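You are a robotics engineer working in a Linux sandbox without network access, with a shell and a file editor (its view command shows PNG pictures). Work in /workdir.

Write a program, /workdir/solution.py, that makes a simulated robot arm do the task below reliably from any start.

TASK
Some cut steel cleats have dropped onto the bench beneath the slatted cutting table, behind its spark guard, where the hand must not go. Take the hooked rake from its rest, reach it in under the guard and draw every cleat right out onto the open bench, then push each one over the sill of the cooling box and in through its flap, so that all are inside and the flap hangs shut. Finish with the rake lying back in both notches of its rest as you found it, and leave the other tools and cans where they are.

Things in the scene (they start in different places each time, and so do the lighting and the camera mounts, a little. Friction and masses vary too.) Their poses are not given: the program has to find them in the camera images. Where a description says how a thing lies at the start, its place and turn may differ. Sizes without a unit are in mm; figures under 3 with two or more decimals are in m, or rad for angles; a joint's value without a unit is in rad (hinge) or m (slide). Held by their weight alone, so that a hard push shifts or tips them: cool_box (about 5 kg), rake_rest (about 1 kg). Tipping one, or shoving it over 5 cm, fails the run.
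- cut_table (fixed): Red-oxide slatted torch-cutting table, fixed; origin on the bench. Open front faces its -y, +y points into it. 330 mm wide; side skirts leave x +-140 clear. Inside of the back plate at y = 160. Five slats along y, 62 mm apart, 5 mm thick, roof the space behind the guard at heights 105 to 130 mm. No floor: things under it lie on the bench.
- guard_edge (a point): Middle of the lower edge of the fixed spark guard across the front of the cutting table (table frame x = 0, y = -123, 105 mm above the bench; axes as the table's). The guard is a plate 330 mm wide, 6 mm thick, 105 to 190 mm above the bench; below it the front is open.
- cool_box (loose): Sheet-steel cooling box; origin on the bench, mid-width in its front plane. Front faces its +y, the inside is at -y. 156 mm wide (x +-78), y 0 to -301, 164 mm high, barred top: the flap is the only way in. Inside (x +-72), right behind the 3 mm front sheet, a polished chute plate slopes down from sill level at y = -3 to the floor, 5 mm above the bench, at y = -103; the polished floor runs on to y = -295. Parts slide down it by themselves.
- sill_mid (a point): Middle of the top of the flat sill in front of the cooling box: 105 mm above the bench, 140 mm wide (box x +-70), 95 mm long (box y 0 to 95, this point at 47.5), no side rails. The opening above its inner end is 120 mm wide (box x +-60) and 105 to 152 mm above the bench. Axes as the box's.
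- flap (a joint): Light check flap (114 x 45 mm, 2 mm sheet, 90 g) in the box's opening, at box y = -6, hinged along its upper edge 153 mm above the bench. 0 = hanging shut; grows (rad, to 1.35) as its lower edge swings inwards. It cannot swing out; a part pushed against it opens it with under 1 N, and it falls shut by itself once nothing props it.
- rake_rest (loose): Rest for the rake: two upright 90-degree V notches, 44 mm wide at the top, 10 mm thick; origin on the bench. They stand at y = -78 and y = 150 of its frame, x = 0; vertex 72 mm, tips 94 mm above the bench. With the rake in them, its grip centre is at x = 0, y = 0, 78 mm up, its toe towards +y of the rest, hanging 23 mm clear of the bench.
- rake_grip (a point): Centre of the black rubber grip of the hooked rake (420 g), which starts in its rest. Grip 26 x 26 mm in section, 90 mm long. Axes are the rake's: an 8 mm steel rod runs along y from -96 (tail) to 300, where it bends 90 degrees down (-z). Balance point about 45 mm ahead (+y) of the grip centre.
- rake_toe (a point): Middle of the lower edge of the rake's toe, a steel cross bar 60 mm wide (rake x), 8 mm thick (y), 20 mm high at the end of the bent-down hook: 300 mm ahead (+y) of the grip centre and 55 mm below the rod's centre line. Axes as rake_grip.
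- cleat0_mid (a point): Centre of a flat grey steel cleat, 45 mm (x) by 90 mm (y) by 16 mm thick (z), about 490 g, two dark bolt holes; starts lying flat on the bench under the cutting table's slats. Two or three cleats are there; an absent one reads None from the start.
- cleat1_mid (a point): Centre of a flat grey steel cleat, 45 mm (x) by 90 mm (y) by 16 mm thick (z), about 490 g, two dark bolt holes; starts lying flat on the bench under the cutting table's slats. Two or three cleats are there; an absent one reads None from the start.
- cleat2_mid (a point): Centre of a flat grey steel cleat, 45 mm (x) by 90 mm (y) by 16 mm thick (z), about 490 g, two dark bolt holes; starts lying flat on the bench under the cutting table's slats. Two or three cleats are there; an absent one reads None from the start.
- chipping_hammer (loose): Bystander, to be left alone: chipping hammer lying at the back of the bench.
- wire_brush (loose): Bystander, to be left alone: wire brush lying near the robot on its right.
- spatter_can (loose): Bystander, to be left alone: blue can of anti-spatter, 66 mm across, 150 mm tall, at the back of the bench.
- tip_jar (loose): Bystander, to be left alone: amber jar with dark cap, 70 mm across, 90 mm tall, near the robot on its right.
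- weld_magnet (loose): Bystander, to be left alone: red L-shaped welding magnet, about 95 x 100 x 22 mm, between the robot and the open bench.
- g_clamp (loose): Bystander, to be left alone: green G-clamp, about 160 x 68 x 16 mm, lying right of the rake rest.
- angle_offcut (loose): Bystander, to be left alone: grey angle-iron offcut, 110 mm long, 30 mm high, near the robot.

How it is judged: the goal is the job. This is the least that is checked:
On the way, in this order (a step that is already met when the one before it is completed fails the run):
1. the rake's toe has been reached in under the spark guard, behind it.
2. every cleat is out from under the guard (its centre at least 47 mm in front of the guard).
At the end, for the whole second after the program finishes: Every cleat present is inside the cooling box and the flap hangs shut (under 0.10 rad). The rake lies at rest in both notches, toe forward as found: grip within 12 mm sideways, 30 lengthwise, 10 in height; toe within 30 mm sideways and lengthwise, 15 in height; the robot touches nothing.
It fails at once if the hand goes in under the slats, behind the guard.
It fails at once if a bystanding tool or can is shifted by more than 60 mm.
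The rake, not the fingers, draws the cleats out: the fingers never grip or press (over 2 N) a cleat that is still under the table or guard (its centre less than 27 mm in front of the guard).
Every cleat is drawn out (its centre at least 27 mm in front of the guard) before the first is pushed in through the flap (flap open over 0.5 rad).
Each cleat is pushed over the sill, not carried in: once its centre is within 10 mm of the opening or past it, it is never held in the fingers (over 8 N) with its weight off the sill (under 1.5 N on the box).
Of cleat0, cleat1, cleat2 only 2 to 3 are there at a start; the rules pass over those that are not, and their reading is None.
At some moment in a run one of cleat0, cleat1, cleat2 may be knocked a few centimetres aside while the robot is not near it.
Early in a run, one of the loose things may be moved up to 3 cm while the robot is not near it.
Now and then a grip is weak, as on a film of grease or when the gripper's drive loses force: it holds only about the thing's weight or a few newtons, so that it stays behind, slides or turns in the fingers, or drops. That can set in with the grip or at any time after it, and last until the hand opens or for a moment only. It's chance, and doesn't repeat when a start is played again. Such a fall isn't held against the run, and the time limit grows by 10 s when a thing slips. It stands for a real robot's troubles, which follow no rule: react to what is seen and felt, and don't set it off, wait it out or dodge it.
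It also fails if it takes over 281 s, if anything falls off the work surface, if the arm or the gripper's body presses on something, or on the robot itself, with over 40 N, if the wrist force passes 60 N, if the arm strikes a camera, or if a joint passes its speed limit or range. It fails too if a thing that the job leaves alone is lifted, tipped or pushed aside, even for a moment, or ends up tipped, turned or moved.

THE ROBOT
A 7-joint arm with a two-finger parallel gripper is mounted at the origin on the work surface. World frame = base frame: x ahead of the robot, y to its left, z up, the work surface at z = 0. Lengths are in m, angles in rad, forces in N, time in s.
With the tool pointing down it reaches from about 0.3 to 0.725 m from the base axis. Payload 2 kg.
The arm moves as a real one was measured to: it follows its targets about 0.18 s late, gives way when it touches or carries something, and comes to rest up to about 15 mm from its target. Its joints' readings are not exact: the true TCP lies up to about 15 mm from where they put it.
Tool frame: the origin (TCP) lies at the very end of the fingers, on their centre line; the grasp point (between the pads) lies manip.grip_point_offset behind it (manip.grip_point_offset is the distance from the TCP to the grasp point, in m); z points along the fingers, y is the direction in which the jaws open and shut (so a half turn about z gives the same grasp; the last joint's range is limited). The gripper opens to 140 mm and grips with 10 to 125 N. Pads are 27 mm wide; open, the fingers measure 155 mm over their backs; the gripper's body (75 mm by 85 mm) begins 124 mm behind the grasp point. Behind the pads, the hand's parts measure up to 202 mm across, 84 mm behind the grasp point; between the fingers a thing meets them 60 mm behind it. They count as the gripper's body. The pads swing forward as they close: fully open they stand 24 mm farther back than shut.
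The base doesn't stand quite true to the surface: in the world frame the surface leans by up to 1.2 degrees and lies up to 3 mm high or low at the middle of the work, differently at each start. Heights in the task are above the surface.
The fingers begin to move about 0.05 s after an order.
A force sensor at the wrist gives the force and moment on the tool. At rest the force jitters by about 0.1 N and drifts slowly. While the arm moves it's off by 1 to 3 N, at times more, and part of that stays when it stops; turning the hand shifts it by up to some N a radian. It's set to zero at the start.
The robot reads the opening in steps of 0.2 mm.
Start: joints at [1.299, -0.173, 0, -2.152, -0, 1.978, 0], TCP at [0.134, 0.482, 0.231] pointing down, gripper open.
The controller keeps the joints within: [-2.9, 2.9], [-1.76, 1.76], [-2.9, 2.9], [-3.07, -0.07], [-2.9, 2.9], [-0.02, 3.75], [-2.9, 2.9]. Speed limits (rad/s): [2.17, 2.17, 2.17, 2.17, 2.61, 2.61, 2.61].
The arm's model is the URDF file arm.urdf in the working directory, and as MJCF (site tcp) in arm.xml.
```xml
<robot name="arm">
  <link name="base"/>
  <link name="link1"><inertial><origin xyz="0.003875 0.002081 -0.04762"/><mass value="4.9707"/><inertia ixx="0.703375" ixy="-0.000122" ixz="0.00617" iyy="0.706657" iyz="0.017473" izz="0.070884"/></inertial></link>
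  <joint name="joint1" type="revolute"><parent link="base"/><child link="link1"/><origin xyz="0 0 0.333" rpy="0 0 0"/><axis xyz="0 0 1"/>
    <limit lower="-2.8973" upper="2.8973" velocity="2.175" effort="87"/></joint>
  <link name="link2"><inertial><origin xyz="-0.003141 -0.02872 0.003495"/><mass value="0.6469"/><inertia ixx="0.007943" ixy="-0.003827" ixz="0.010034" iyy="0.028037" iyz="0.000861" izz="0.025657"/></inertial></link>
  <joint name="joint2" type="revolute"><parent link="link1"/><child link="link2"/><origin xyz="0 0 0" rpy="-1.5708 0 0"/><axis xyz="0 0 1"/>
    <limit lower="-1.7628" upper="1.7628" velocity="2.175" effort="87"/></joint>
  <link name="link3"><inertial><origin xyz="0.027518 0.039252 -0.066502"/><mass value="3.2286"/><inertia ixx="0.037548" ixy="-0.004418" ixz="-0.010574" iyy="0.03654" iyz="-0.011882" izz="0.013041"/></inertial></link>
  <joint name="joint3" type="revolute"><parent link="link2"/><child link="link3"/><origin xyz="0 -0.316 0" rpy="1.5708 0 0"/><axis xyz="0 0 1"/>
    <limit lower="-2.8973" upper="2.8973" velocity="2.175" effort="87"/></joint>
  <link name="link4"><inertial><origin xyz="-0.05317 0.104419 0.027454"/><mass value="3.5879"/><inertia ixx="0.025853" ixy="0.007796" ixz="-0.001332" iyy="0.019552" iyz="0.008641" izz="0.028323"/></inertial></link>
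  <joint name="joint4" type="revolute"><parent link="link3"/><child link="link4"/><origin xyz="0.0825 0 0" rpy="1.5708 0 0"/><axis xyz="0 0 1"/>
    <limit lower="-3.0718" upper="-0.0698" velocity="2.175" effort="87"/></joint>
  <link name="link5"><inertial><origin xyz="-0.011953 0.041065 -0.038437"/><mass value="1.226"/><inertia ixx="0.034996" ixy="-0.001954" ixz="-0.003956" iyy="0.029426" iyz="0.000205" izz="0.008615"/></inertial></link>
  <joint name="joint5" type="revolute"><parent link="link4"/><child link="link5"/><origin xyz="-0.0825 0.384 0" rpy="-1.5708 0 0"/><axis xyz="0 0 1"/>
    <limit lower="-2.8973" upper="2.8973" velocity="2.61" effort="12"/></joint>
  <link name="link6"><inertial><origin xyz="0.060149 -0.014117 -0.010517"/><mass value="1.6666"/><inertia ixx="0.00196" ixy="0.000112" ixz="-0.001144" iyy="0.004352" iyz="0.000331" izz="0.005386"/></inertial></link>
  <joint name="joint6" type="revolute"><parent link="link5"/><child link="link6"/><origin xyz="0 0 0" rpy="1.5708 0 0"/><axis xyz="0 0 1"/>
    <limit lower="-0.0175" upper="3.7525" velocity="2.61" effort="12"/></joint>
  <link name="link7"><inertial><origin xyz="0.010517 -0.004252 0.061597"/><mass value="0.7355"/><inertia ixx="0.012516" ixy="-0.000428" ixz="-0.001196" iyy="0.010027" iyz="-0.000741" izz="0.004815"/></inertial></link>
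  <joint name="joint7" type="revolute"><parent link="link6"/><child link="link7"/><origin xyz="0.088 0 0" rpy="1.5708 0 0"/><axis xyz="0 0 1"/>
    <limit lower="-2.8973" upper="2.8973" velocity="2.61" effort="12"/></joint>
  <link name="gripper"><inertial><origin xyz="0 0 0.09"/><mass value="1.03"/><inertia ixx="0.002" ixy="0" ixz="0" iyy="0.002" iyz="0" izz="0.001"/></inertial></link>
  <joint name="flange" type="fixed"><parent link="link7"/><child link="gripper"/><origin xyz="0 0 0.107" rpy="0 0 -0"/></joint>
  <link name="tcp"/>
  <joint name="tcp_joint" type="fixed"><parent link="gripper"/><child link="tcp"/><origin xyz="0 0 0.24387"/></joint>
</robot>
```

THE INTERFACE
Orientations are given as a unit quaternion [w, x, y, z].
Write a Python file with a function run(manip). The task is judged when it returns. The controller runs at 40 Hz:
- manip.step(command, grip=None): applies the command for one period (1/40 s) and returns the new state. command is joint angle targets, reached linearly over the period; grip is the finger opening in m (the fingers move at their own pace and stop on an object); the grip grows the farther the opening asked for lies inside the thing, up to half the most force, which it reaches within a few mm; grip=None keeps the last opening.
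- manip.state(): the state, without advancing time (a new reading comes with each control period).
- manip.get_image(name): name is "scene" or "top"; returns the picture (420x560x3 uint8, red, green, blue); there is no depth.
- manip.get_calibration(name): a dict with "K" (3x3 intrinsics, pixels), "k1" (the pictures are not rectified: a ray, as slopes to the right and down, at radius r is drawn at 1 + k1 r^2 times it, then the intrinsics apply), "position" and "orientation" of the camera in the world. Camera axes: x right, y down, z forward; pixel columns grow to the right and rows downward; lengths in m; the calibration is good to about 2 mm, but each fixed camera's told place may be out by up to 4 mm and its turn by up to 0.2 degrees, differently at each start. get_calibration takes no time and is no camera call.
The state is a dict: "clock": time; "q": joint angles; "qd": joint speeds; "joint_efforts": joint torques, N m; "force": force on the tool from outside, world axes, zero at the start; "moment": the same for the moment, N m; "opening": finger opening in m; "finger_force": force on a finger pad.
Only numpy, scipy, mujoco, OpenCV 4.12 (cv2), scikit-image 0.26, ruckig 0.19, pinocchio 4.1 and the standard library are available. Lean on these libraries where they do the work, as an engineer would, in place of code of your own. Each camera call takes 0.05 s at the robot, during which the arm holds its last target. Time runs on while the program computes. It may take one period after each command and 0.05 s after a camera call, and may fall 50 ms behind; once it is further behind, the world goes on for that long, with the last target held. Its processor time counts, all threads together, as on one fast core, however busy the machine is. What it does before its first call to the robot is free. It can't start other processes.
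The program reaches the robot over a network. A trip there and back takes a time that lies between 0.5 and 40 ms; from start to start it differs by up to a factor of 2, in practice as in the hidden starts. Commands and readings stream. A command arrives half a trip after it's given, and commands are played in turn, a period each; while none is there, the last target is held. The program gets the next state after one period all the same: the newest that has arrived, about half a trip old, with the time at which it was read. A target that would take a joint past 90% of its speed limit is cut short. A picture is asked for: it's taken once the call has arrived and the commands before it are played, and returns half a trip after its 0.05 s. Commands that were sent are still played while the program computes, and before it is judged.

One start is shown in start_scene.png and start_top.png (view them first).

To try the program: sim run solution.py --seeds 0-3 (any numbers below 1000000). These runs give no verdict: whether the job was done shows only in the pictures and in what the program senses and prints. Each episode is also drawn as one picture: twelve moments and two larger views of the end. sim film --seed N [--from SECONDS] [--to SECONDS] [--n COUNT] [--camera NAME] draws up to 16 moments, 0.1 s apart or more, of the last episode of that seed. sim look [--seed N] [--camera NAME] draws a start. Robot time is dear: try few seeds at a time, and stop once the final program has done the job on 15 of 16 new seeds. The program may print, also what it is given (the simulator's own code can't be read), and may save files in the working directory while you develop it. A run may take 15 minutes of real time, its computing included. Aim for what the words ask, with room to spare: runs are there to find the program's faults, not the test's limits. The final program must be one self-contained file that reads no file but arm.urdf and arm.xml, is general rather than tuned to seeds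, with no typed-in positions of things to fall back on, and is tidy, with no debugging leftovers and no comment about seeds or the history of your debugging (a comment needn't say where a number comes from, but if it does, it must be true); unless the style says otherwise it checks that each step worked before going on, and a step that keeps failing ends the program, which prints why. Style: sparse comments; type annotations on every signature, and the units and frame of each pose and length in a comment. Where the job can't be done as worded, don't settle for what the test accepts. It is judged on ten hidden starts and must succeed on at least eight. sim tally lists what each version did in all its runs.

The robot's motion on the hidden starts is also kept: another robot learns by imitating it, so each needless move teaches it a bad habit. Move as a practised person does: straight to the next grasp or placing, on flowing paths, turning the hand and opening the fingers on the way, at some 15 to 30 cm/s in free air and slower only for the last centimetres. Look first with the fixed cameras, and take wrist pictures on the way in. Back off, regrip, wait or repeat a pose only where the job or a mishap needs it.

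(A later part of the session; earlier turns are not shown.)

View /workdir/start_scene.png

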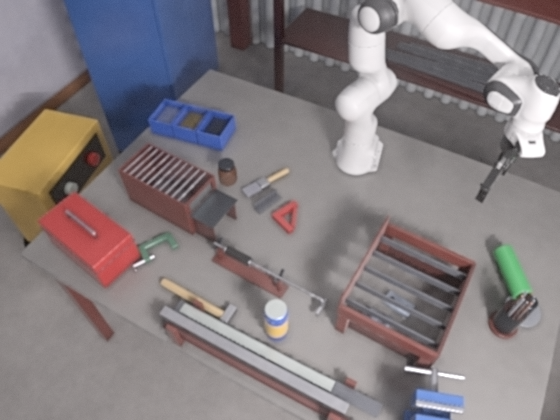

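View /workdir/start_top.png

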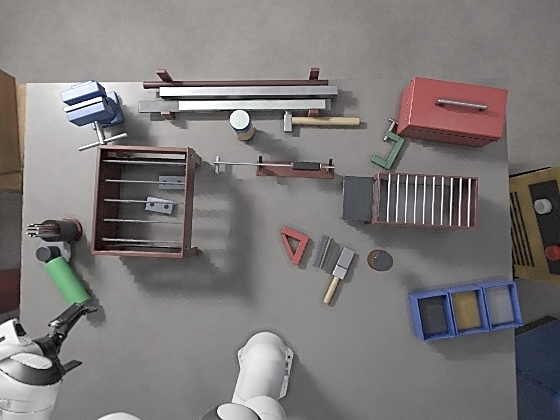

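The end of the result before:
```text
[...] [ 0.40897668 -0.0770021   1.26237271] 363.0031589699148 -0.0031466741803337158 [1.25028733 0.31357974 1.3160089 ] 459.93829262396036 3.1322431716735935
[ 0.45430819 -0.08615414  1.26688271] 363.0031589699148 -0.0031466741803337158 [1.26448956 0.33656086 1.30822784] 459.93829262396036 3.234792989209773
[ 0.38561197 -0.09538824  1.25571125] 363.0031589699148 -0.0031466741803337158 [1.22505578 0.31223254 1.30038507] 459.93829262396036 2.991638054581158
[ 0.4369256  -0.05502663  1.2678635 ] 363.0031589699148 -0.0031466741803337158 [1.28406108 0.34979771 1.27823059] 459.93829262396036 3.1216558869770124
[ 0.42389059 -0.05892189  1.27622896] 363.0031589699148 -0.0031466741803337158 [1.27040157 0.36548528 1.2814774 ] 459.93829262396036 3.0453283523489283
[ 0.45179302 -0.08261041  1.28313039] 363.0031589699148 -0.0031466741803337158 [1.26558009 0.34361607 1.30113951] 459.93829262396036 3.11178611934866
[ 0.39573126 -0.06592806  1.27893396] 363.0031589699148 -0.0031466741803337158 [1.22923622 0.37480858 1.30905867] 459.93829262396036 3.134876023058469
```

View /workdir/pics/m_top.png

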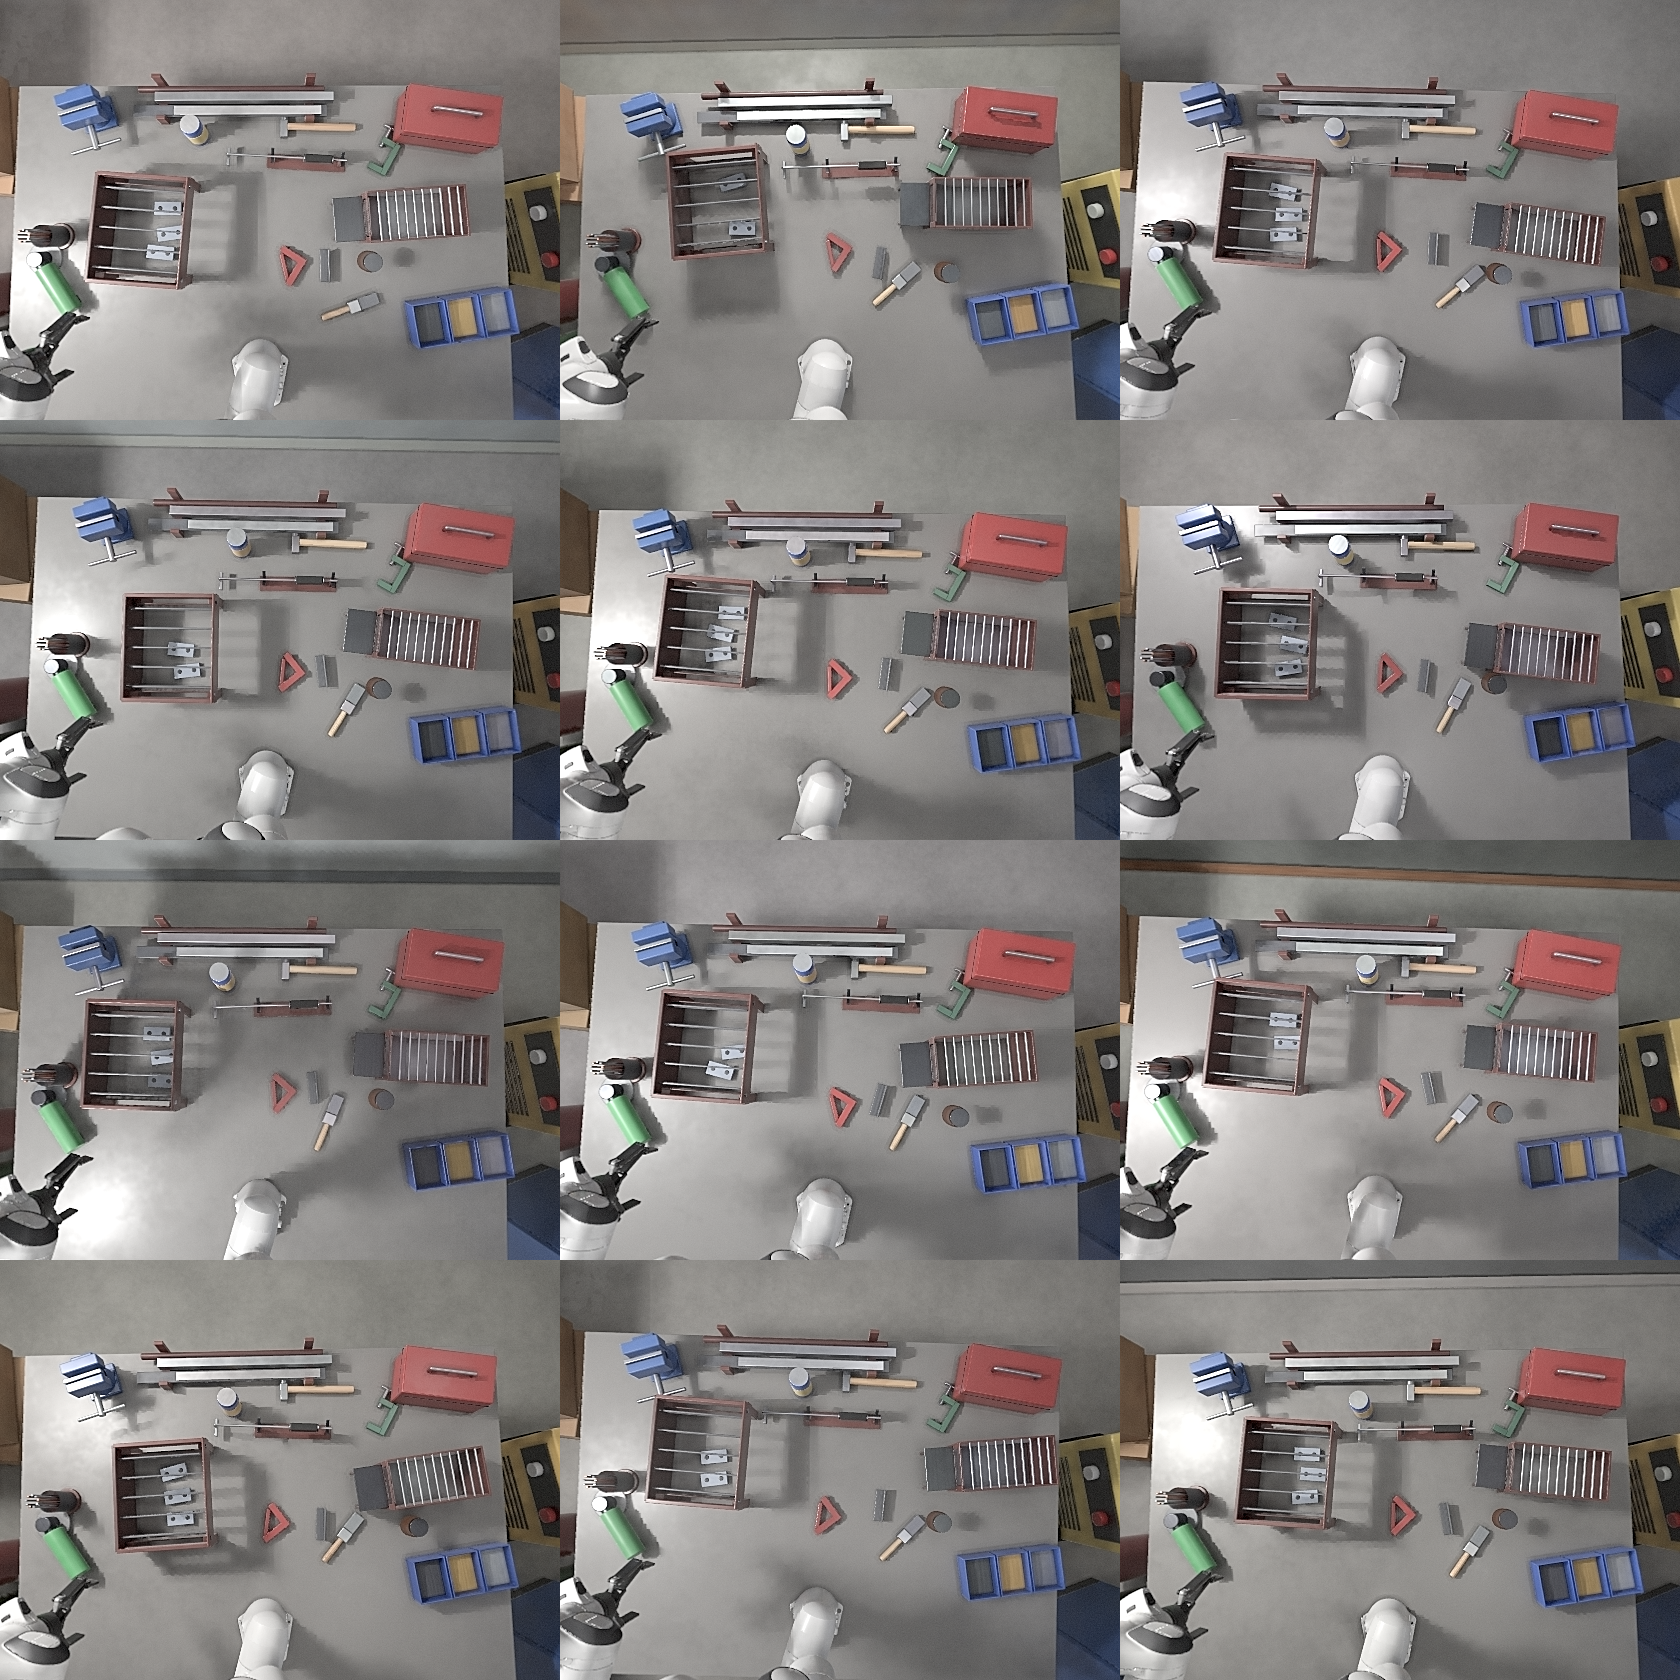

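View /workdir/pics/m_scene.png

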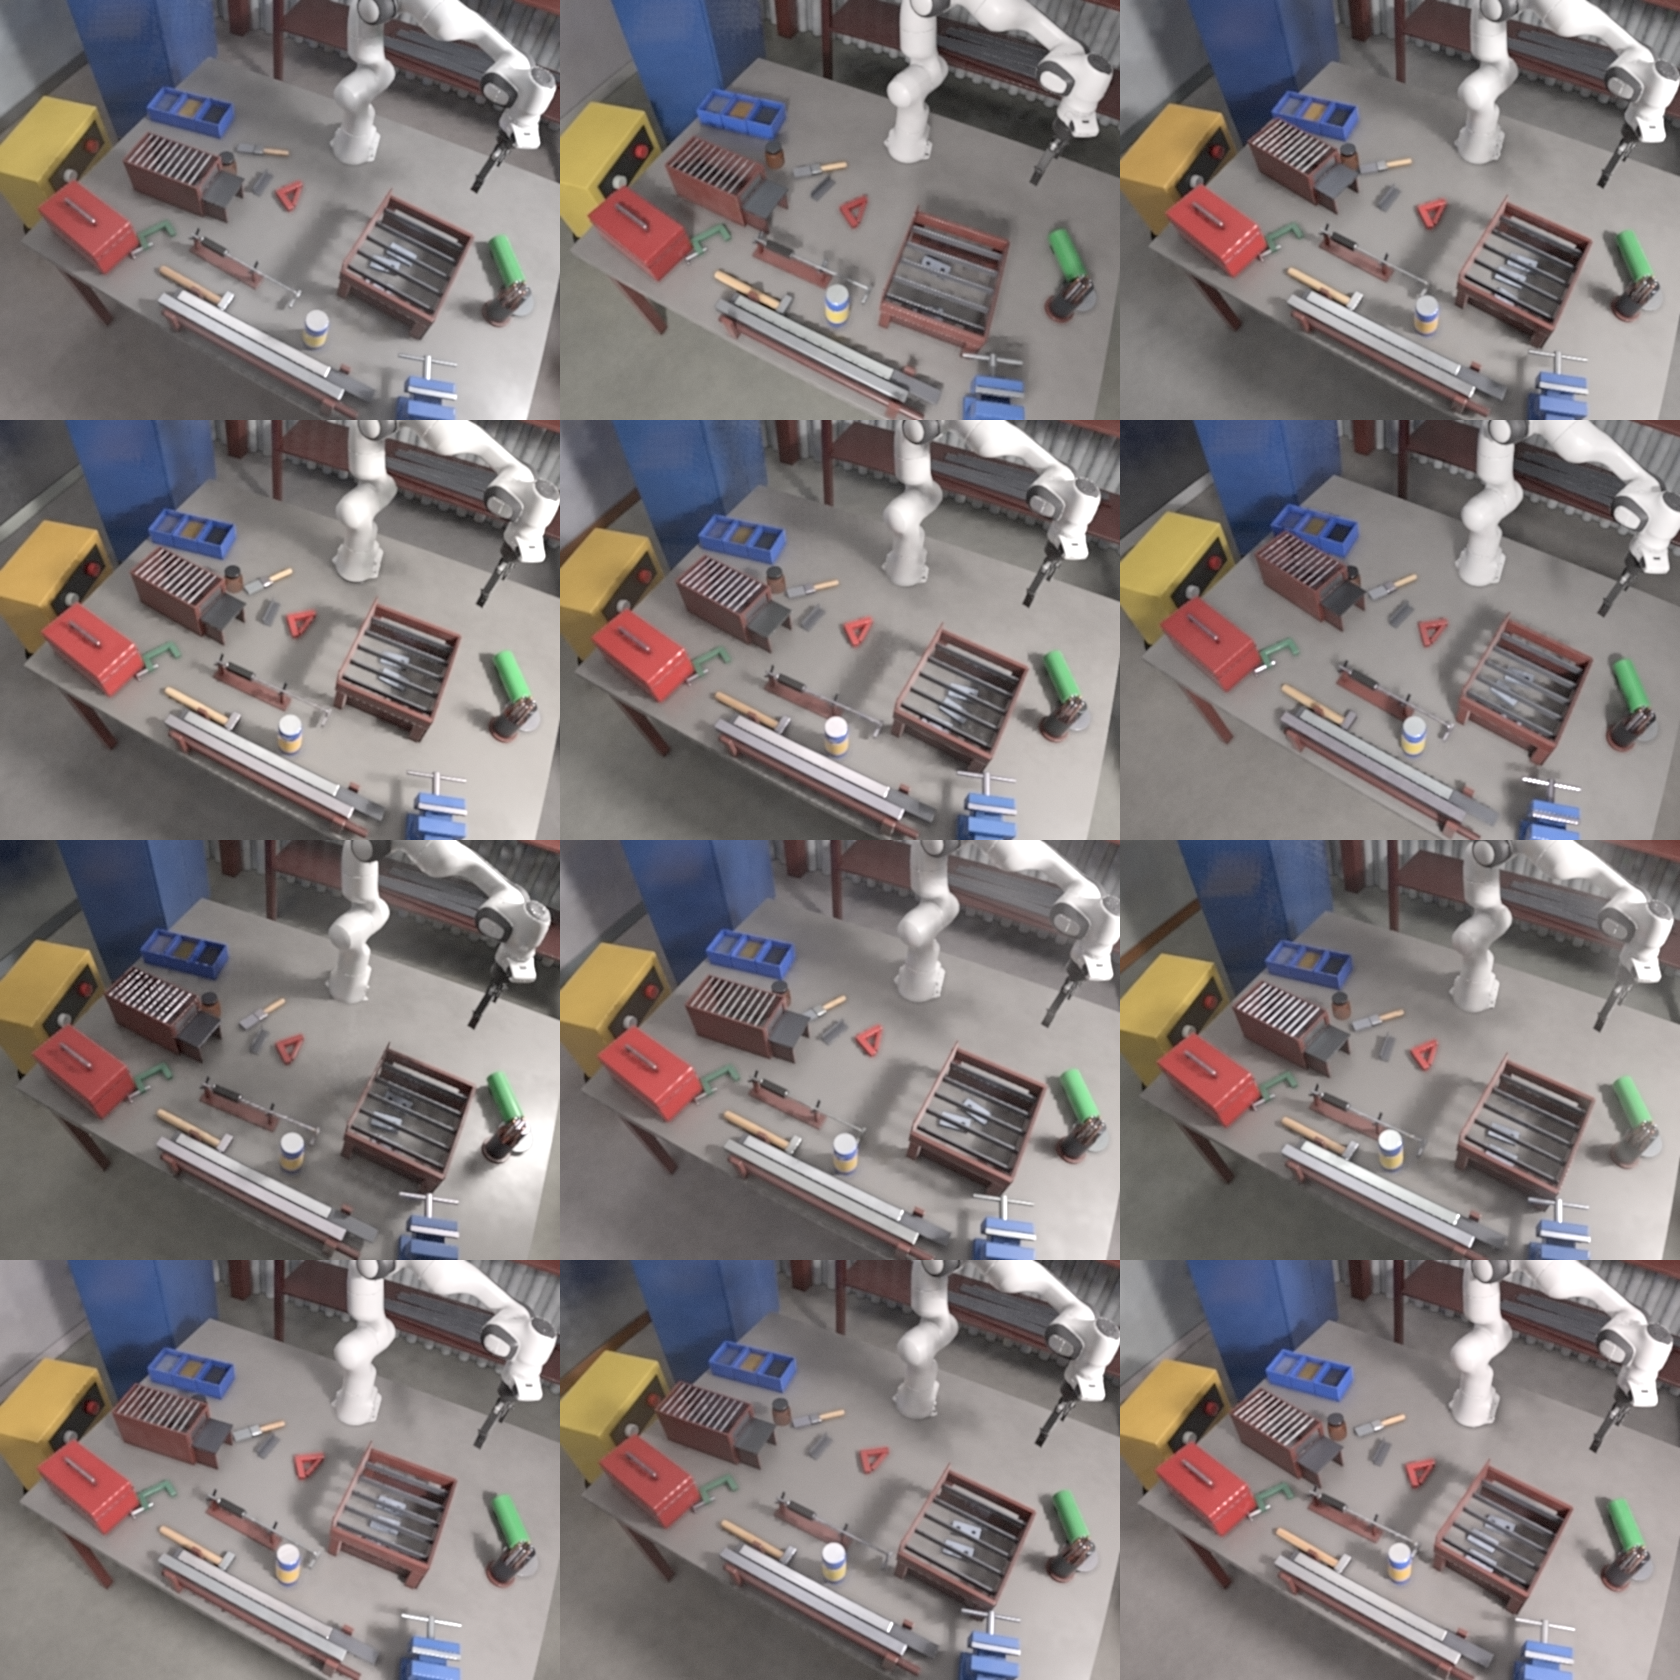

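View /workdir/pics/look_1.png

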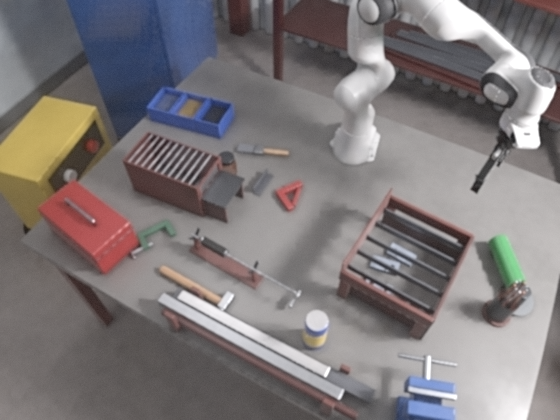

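```bash
cd /workdir; cat > util.py <<'E'
import pickle,cv2,numpy as np
from scipy.spatial.transform import Rotation as Rot
def load(i): return pickle.load(open(f"data/s{i}.pkl","rb"))
def proj(cal,P):
    q=cal["orientation"];R=Rot.from_quat([*q[1:],q[0]]).as_matrix()
    c=(np.asarray(P)-cal["position"])@R; s=c[...,:2]/c[...,2:]
    s=s*(1+cal["k1"]*(s**2).sum(-1,keepdims=True));K=cal["K"]
    return s*K[0,0]+K[:2,2]
def ortho(im,cal,z,x0,x1,y0,y1,res=0.001):
    xs=np.arange(x1,x0,-res);ys=np.arange(y1,y0,-res)
    P=np.stack([*np.meshgrid(xs,ys,indexing="ij")],-1);P=np.concatenate([P,np.full(P.shape[:2]+(1,),z)],-1)
    uv=proj(cal,P).astype(np.float32)
    return cv2.remap(im,uv[...,0],uv[...,1],cv2.INTER_CUBIC)
def save(n,im): cv2.imwrite(f"pics/{n}.png",np.ascontiguousarray(im[...,::-1]))
E
python -c "
from util import *
d=load(3)
save('a',cv2.resize(d['top'][130:310,100:500],None,fx=4.5,fy=4.5,interpolation=cv2.INTER_CUBIC))
save('b',cv2.resize(d['scene'][110:340,120:480],None,fx=5,fy=5,interpolation=cv2.INTER_CUBIC))
d=load(1)
save('c',cv2.resize(d['top'][130:310,90:490],None,fx=4.5,fy=4.5,interpolation=cv2.INTER_CUBIC))
save('d',cv2.resize(d['scene'][120:350,100:460],None,fx=5,fy=5,interpolation=cv2.INTER_CUBIC))
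"
```

View /workdir/pics/a.png

View /workdir/pics/b.png

View /workdir/pics/c.png

View /workdir/pics/d.png

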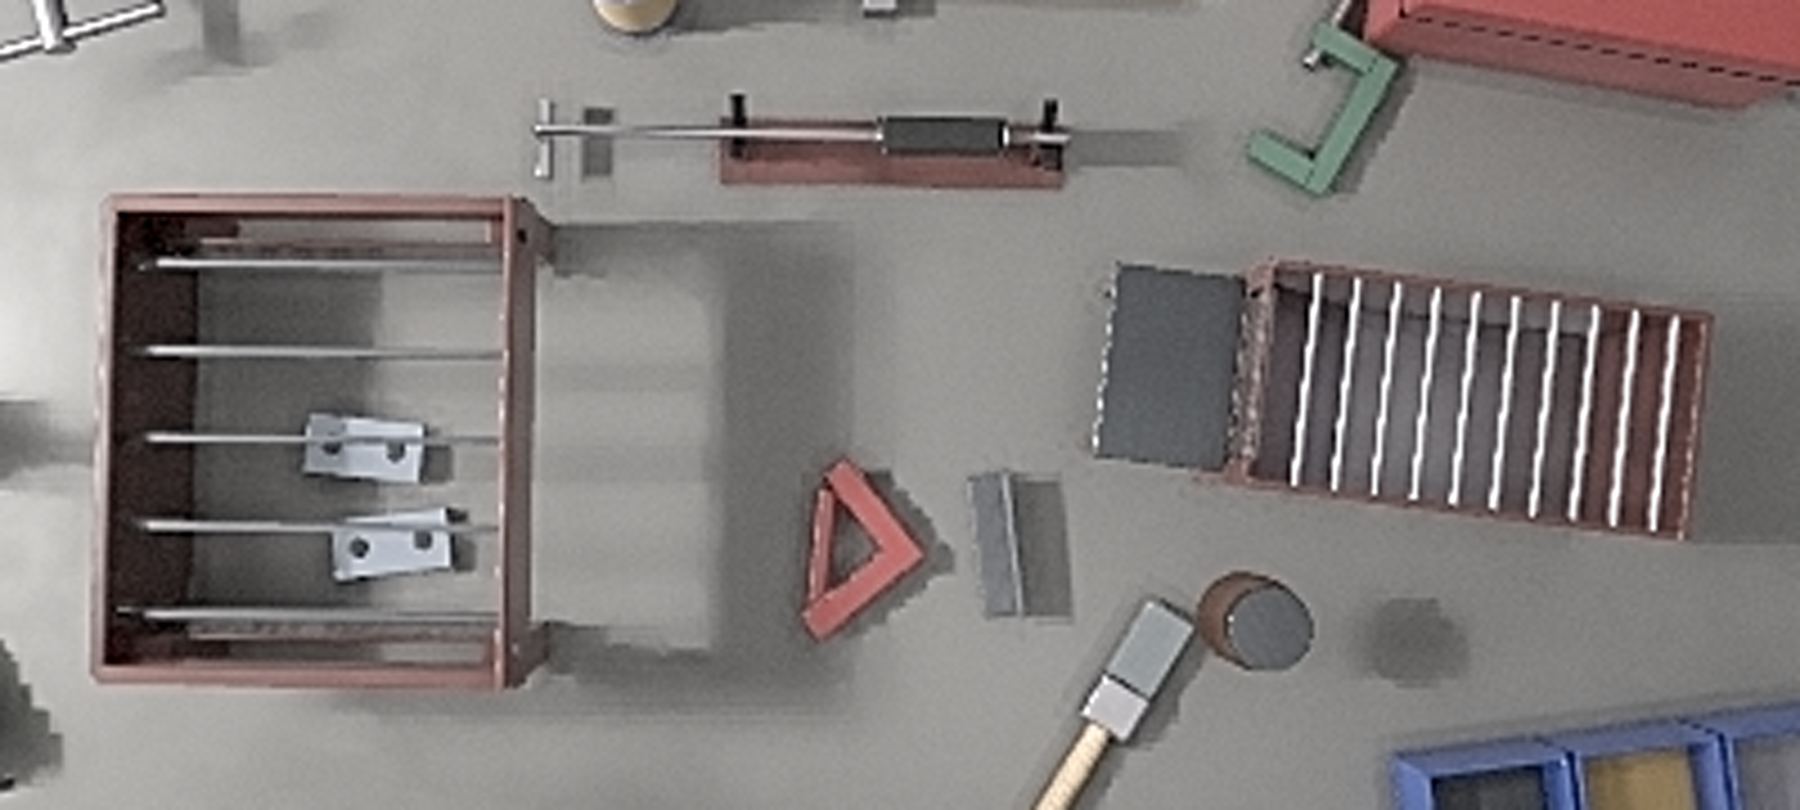

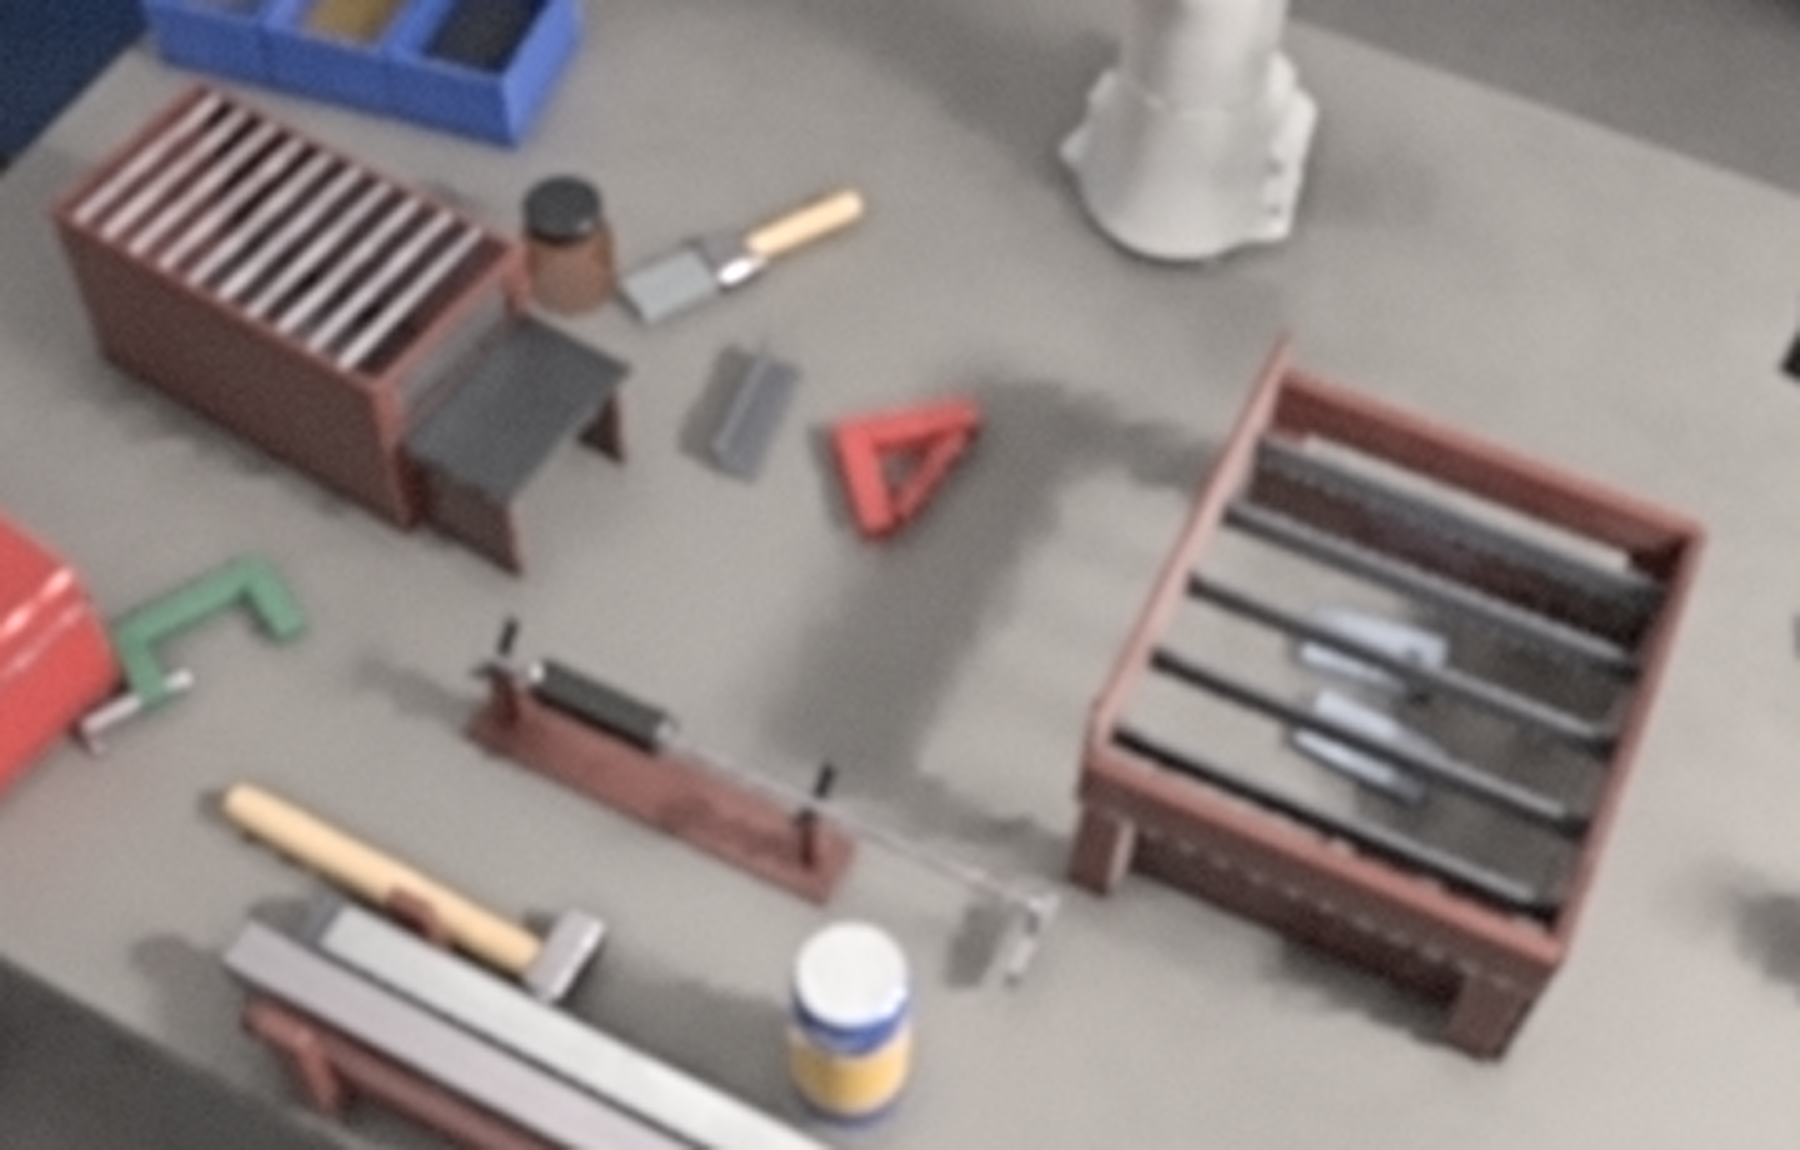

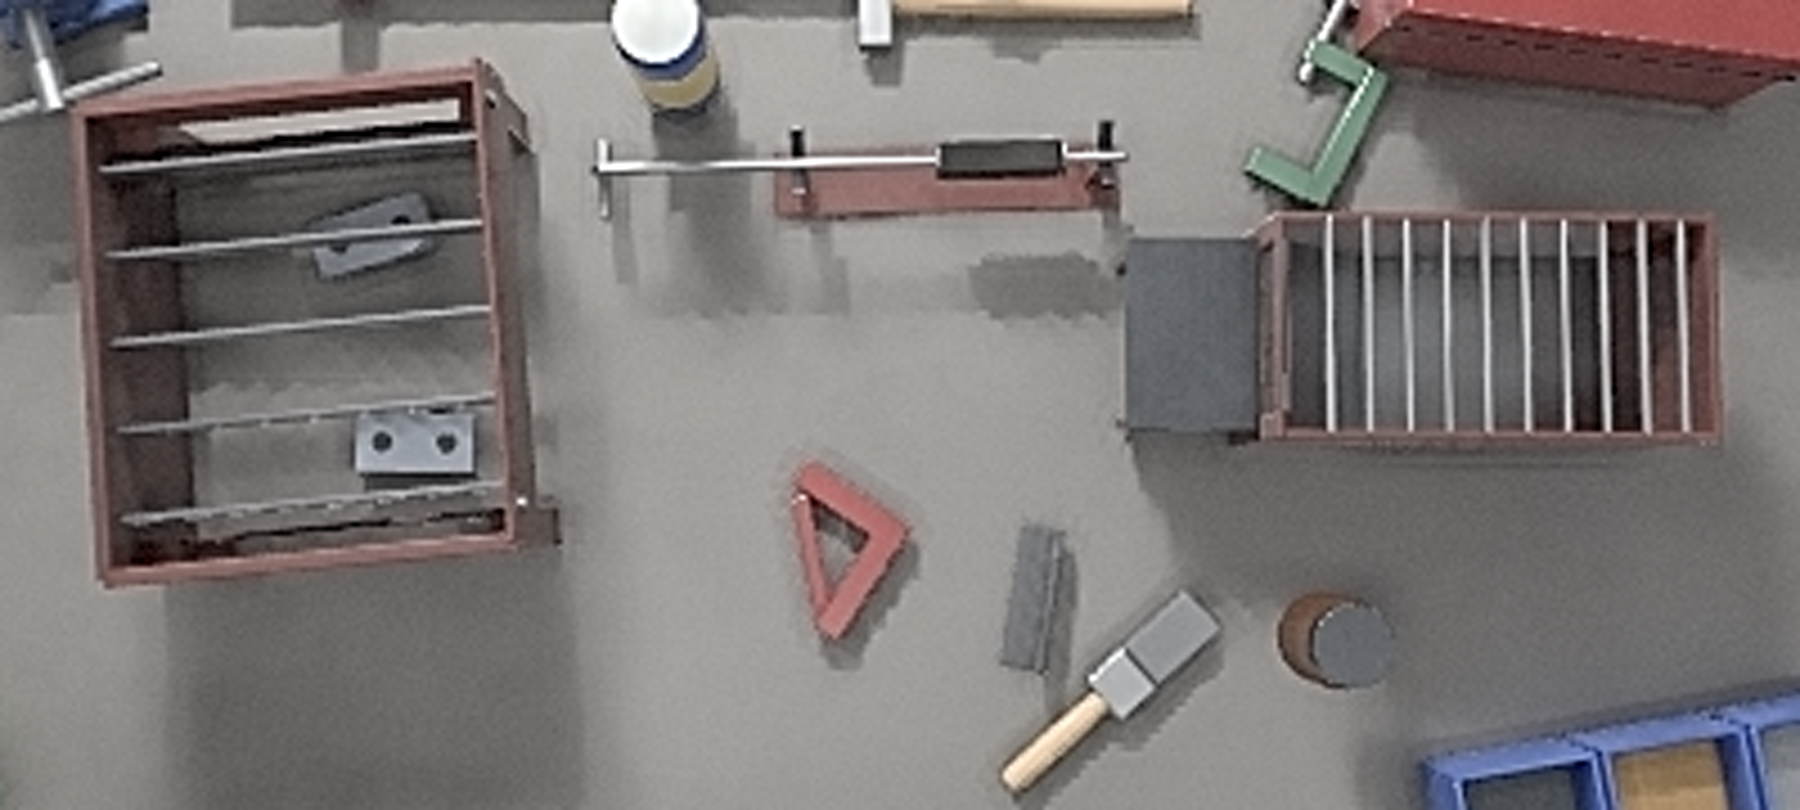

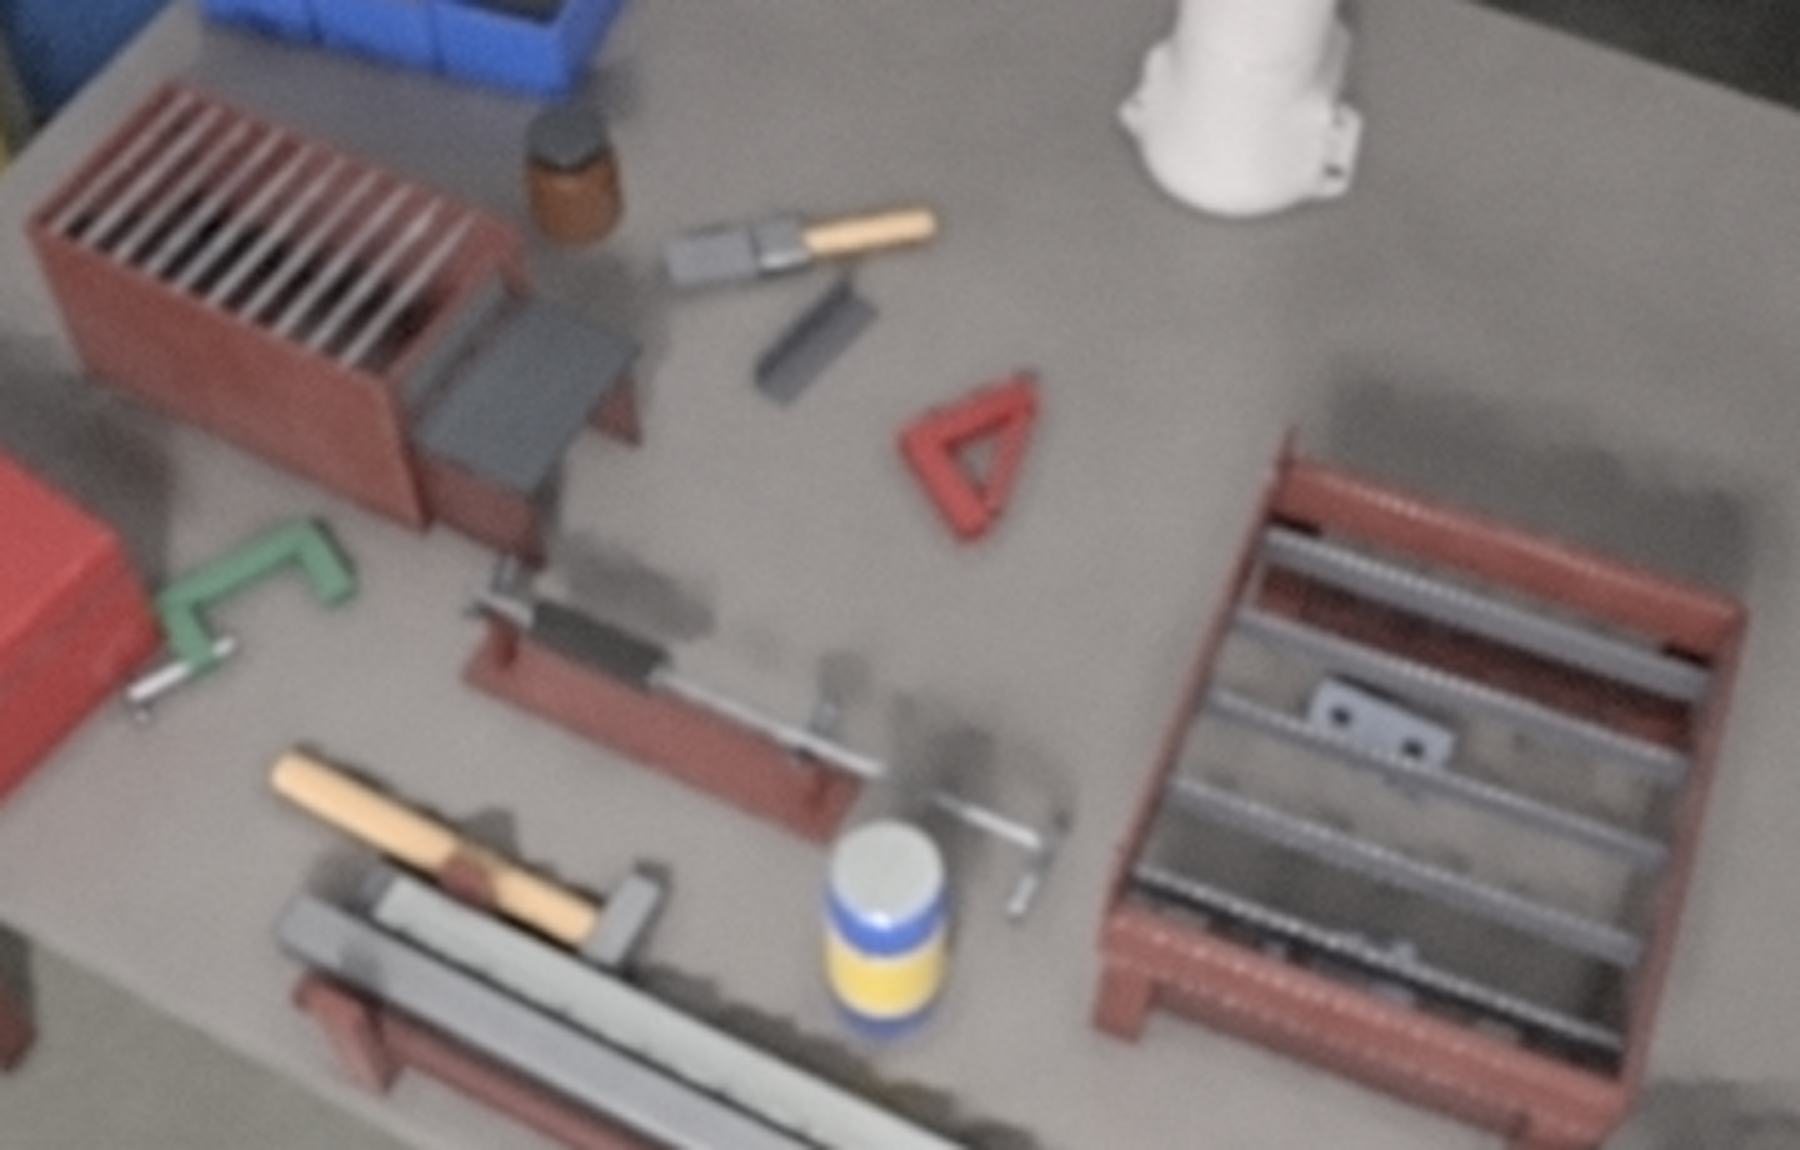

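```bash
cd /workdir; python -c "
from util import *
ims=[]
for i in (0,1,7,8,9,10):
  d=load(i)
  o=ortho(d['top'],d['top_cal'],0.0,0.15,0.85,-0.45,0.55,0.0012).copy()
  for x in np.arange(0.2,0.85,0.1): cv2.line(o,(0,int((0.85-x)/0.0012)),(2000,int((0.85-x)/0.0012)),(255,255,0),1); cv2.putText(o,'%.1f'%x,(0,int((0.85-x)/0.0012)),0,0.5,(0,0,255))
  for y in np.arange(-0.4,0.55,0.1): cv2.line(o,(int((0.55-y)/0.0012),0),(int((0.55-y)/0.0012),2000),(255,255,0),1);cv2.putText(o,'%.1f'%y,(int((0.55-y)/0.0012),12),0,0.5,(0,0,255))
  ims.append(o)
save('a',np.vstack([np.hstack(ims[i:i+2]) for i in (0,2,4)]))
"
cat > exp1.py <<'E'
import numpy as np, pickle, time, mujoco
from scipy.spatial.transform import Rotation as Rot
m=mujoco.MjModel.from_xml_path("arm.xml");d=mujoco.MjData(m)
def fk(q):
    d.qpos[:]=q;mujoco.mj_kinematics(m,d);mujoco.mj_comPos(m,d)
    J=np.zeros((6,7));mujoco.mj_jacSite(m,d,J[:3],J[3:],0)
    return d.site_xpos[0].copy(),d.site_xmat[0].reshape(3,3).copy(),J
def ik(p,yaw,q):
    R=Rot.from_euler("z",yaw).as_matrix()@np.diag([1,-1,-1.]);q=q.copy()
    for i in range(5):
        a,b,J=fk(q);e=np.r_[p-a,Rot.from_matrix(R@b.T).as_rotvec()]
        c=[0,1,3,4,5,6];q[c]+=np.linalg.solve(J[:,c],e)
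    return q
def run(manip):
    log=[];shots=[]
    cal={n:manip.get_calibration(n) for n in("scene","top")}
    def shot():
        s0=manip.state();a=manip.get_image("scene");s1=manip.state();b=manip.get_image("top");shots.append(dict(s0=s0,s1=s1,s=manip.state(),scene=a,top=b))
    shot()
    q=manip.state()["q"].copy();p=fk(q)[0];yaw=1.299
    for tp,g in [((0.42,0.3,0.28),0.14),((0.64,-0.1,0.22),0.14),((0.64,-0.1,0.15),0.07),((0.5,0.05,0.15),0.07),((0.5,0.05,0.04),0.07),((0.5,-0.1,0.08),0.026),((0.5,-0.1,0.2),0.045),((0.5,-0.28,0.2),0.045),((0.5,0.0,0.2),0.0)]:
        tp=np.array(tp);T=max(0.8,np.linalg.norm(tp-p)/0.2);n=int(T*40)
        for i in range(n+40):
            u=min(1,(i+1)/n);u=u**3*(10-15*u+6*u*u)
            q=ik(p+(tp-p)*u,yaw+(1.57-yaw)*u,q);s=manip.step(q,g);log.append((q.copy(),g,s))
        p=tp;yaw=1.57;shot()
    pickle.dump(dict(log=log,shots=shots,cal=cal),open("data/exp.pkl","wb"))
E
for s in 0 1; do sim run exp1.py --seeds $s; mv data/exp.pkl data/e$s.pkl; done
```

View /workdir/pics/a.png

```text
seed 0: ran (22.41 s)
  peaks (forces smoothed over 0.04 s; joint_speed as a share of its limit): {'wrist_N': 2.58, 'joint_speed': 0.42}
seed 0 drawn, picture: /workdir/pics/film_14_0.png
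1 run
seed 1: ran (22.65 s)
  peaks (forces smoothed over 0.04 s; joint_speed as a share of its limit): {'wrist_N': 2.58, 'joint_speed': 0.42}
seed 1 drawn, picture: /workdir/pics/film_15_1.png
1 run
```

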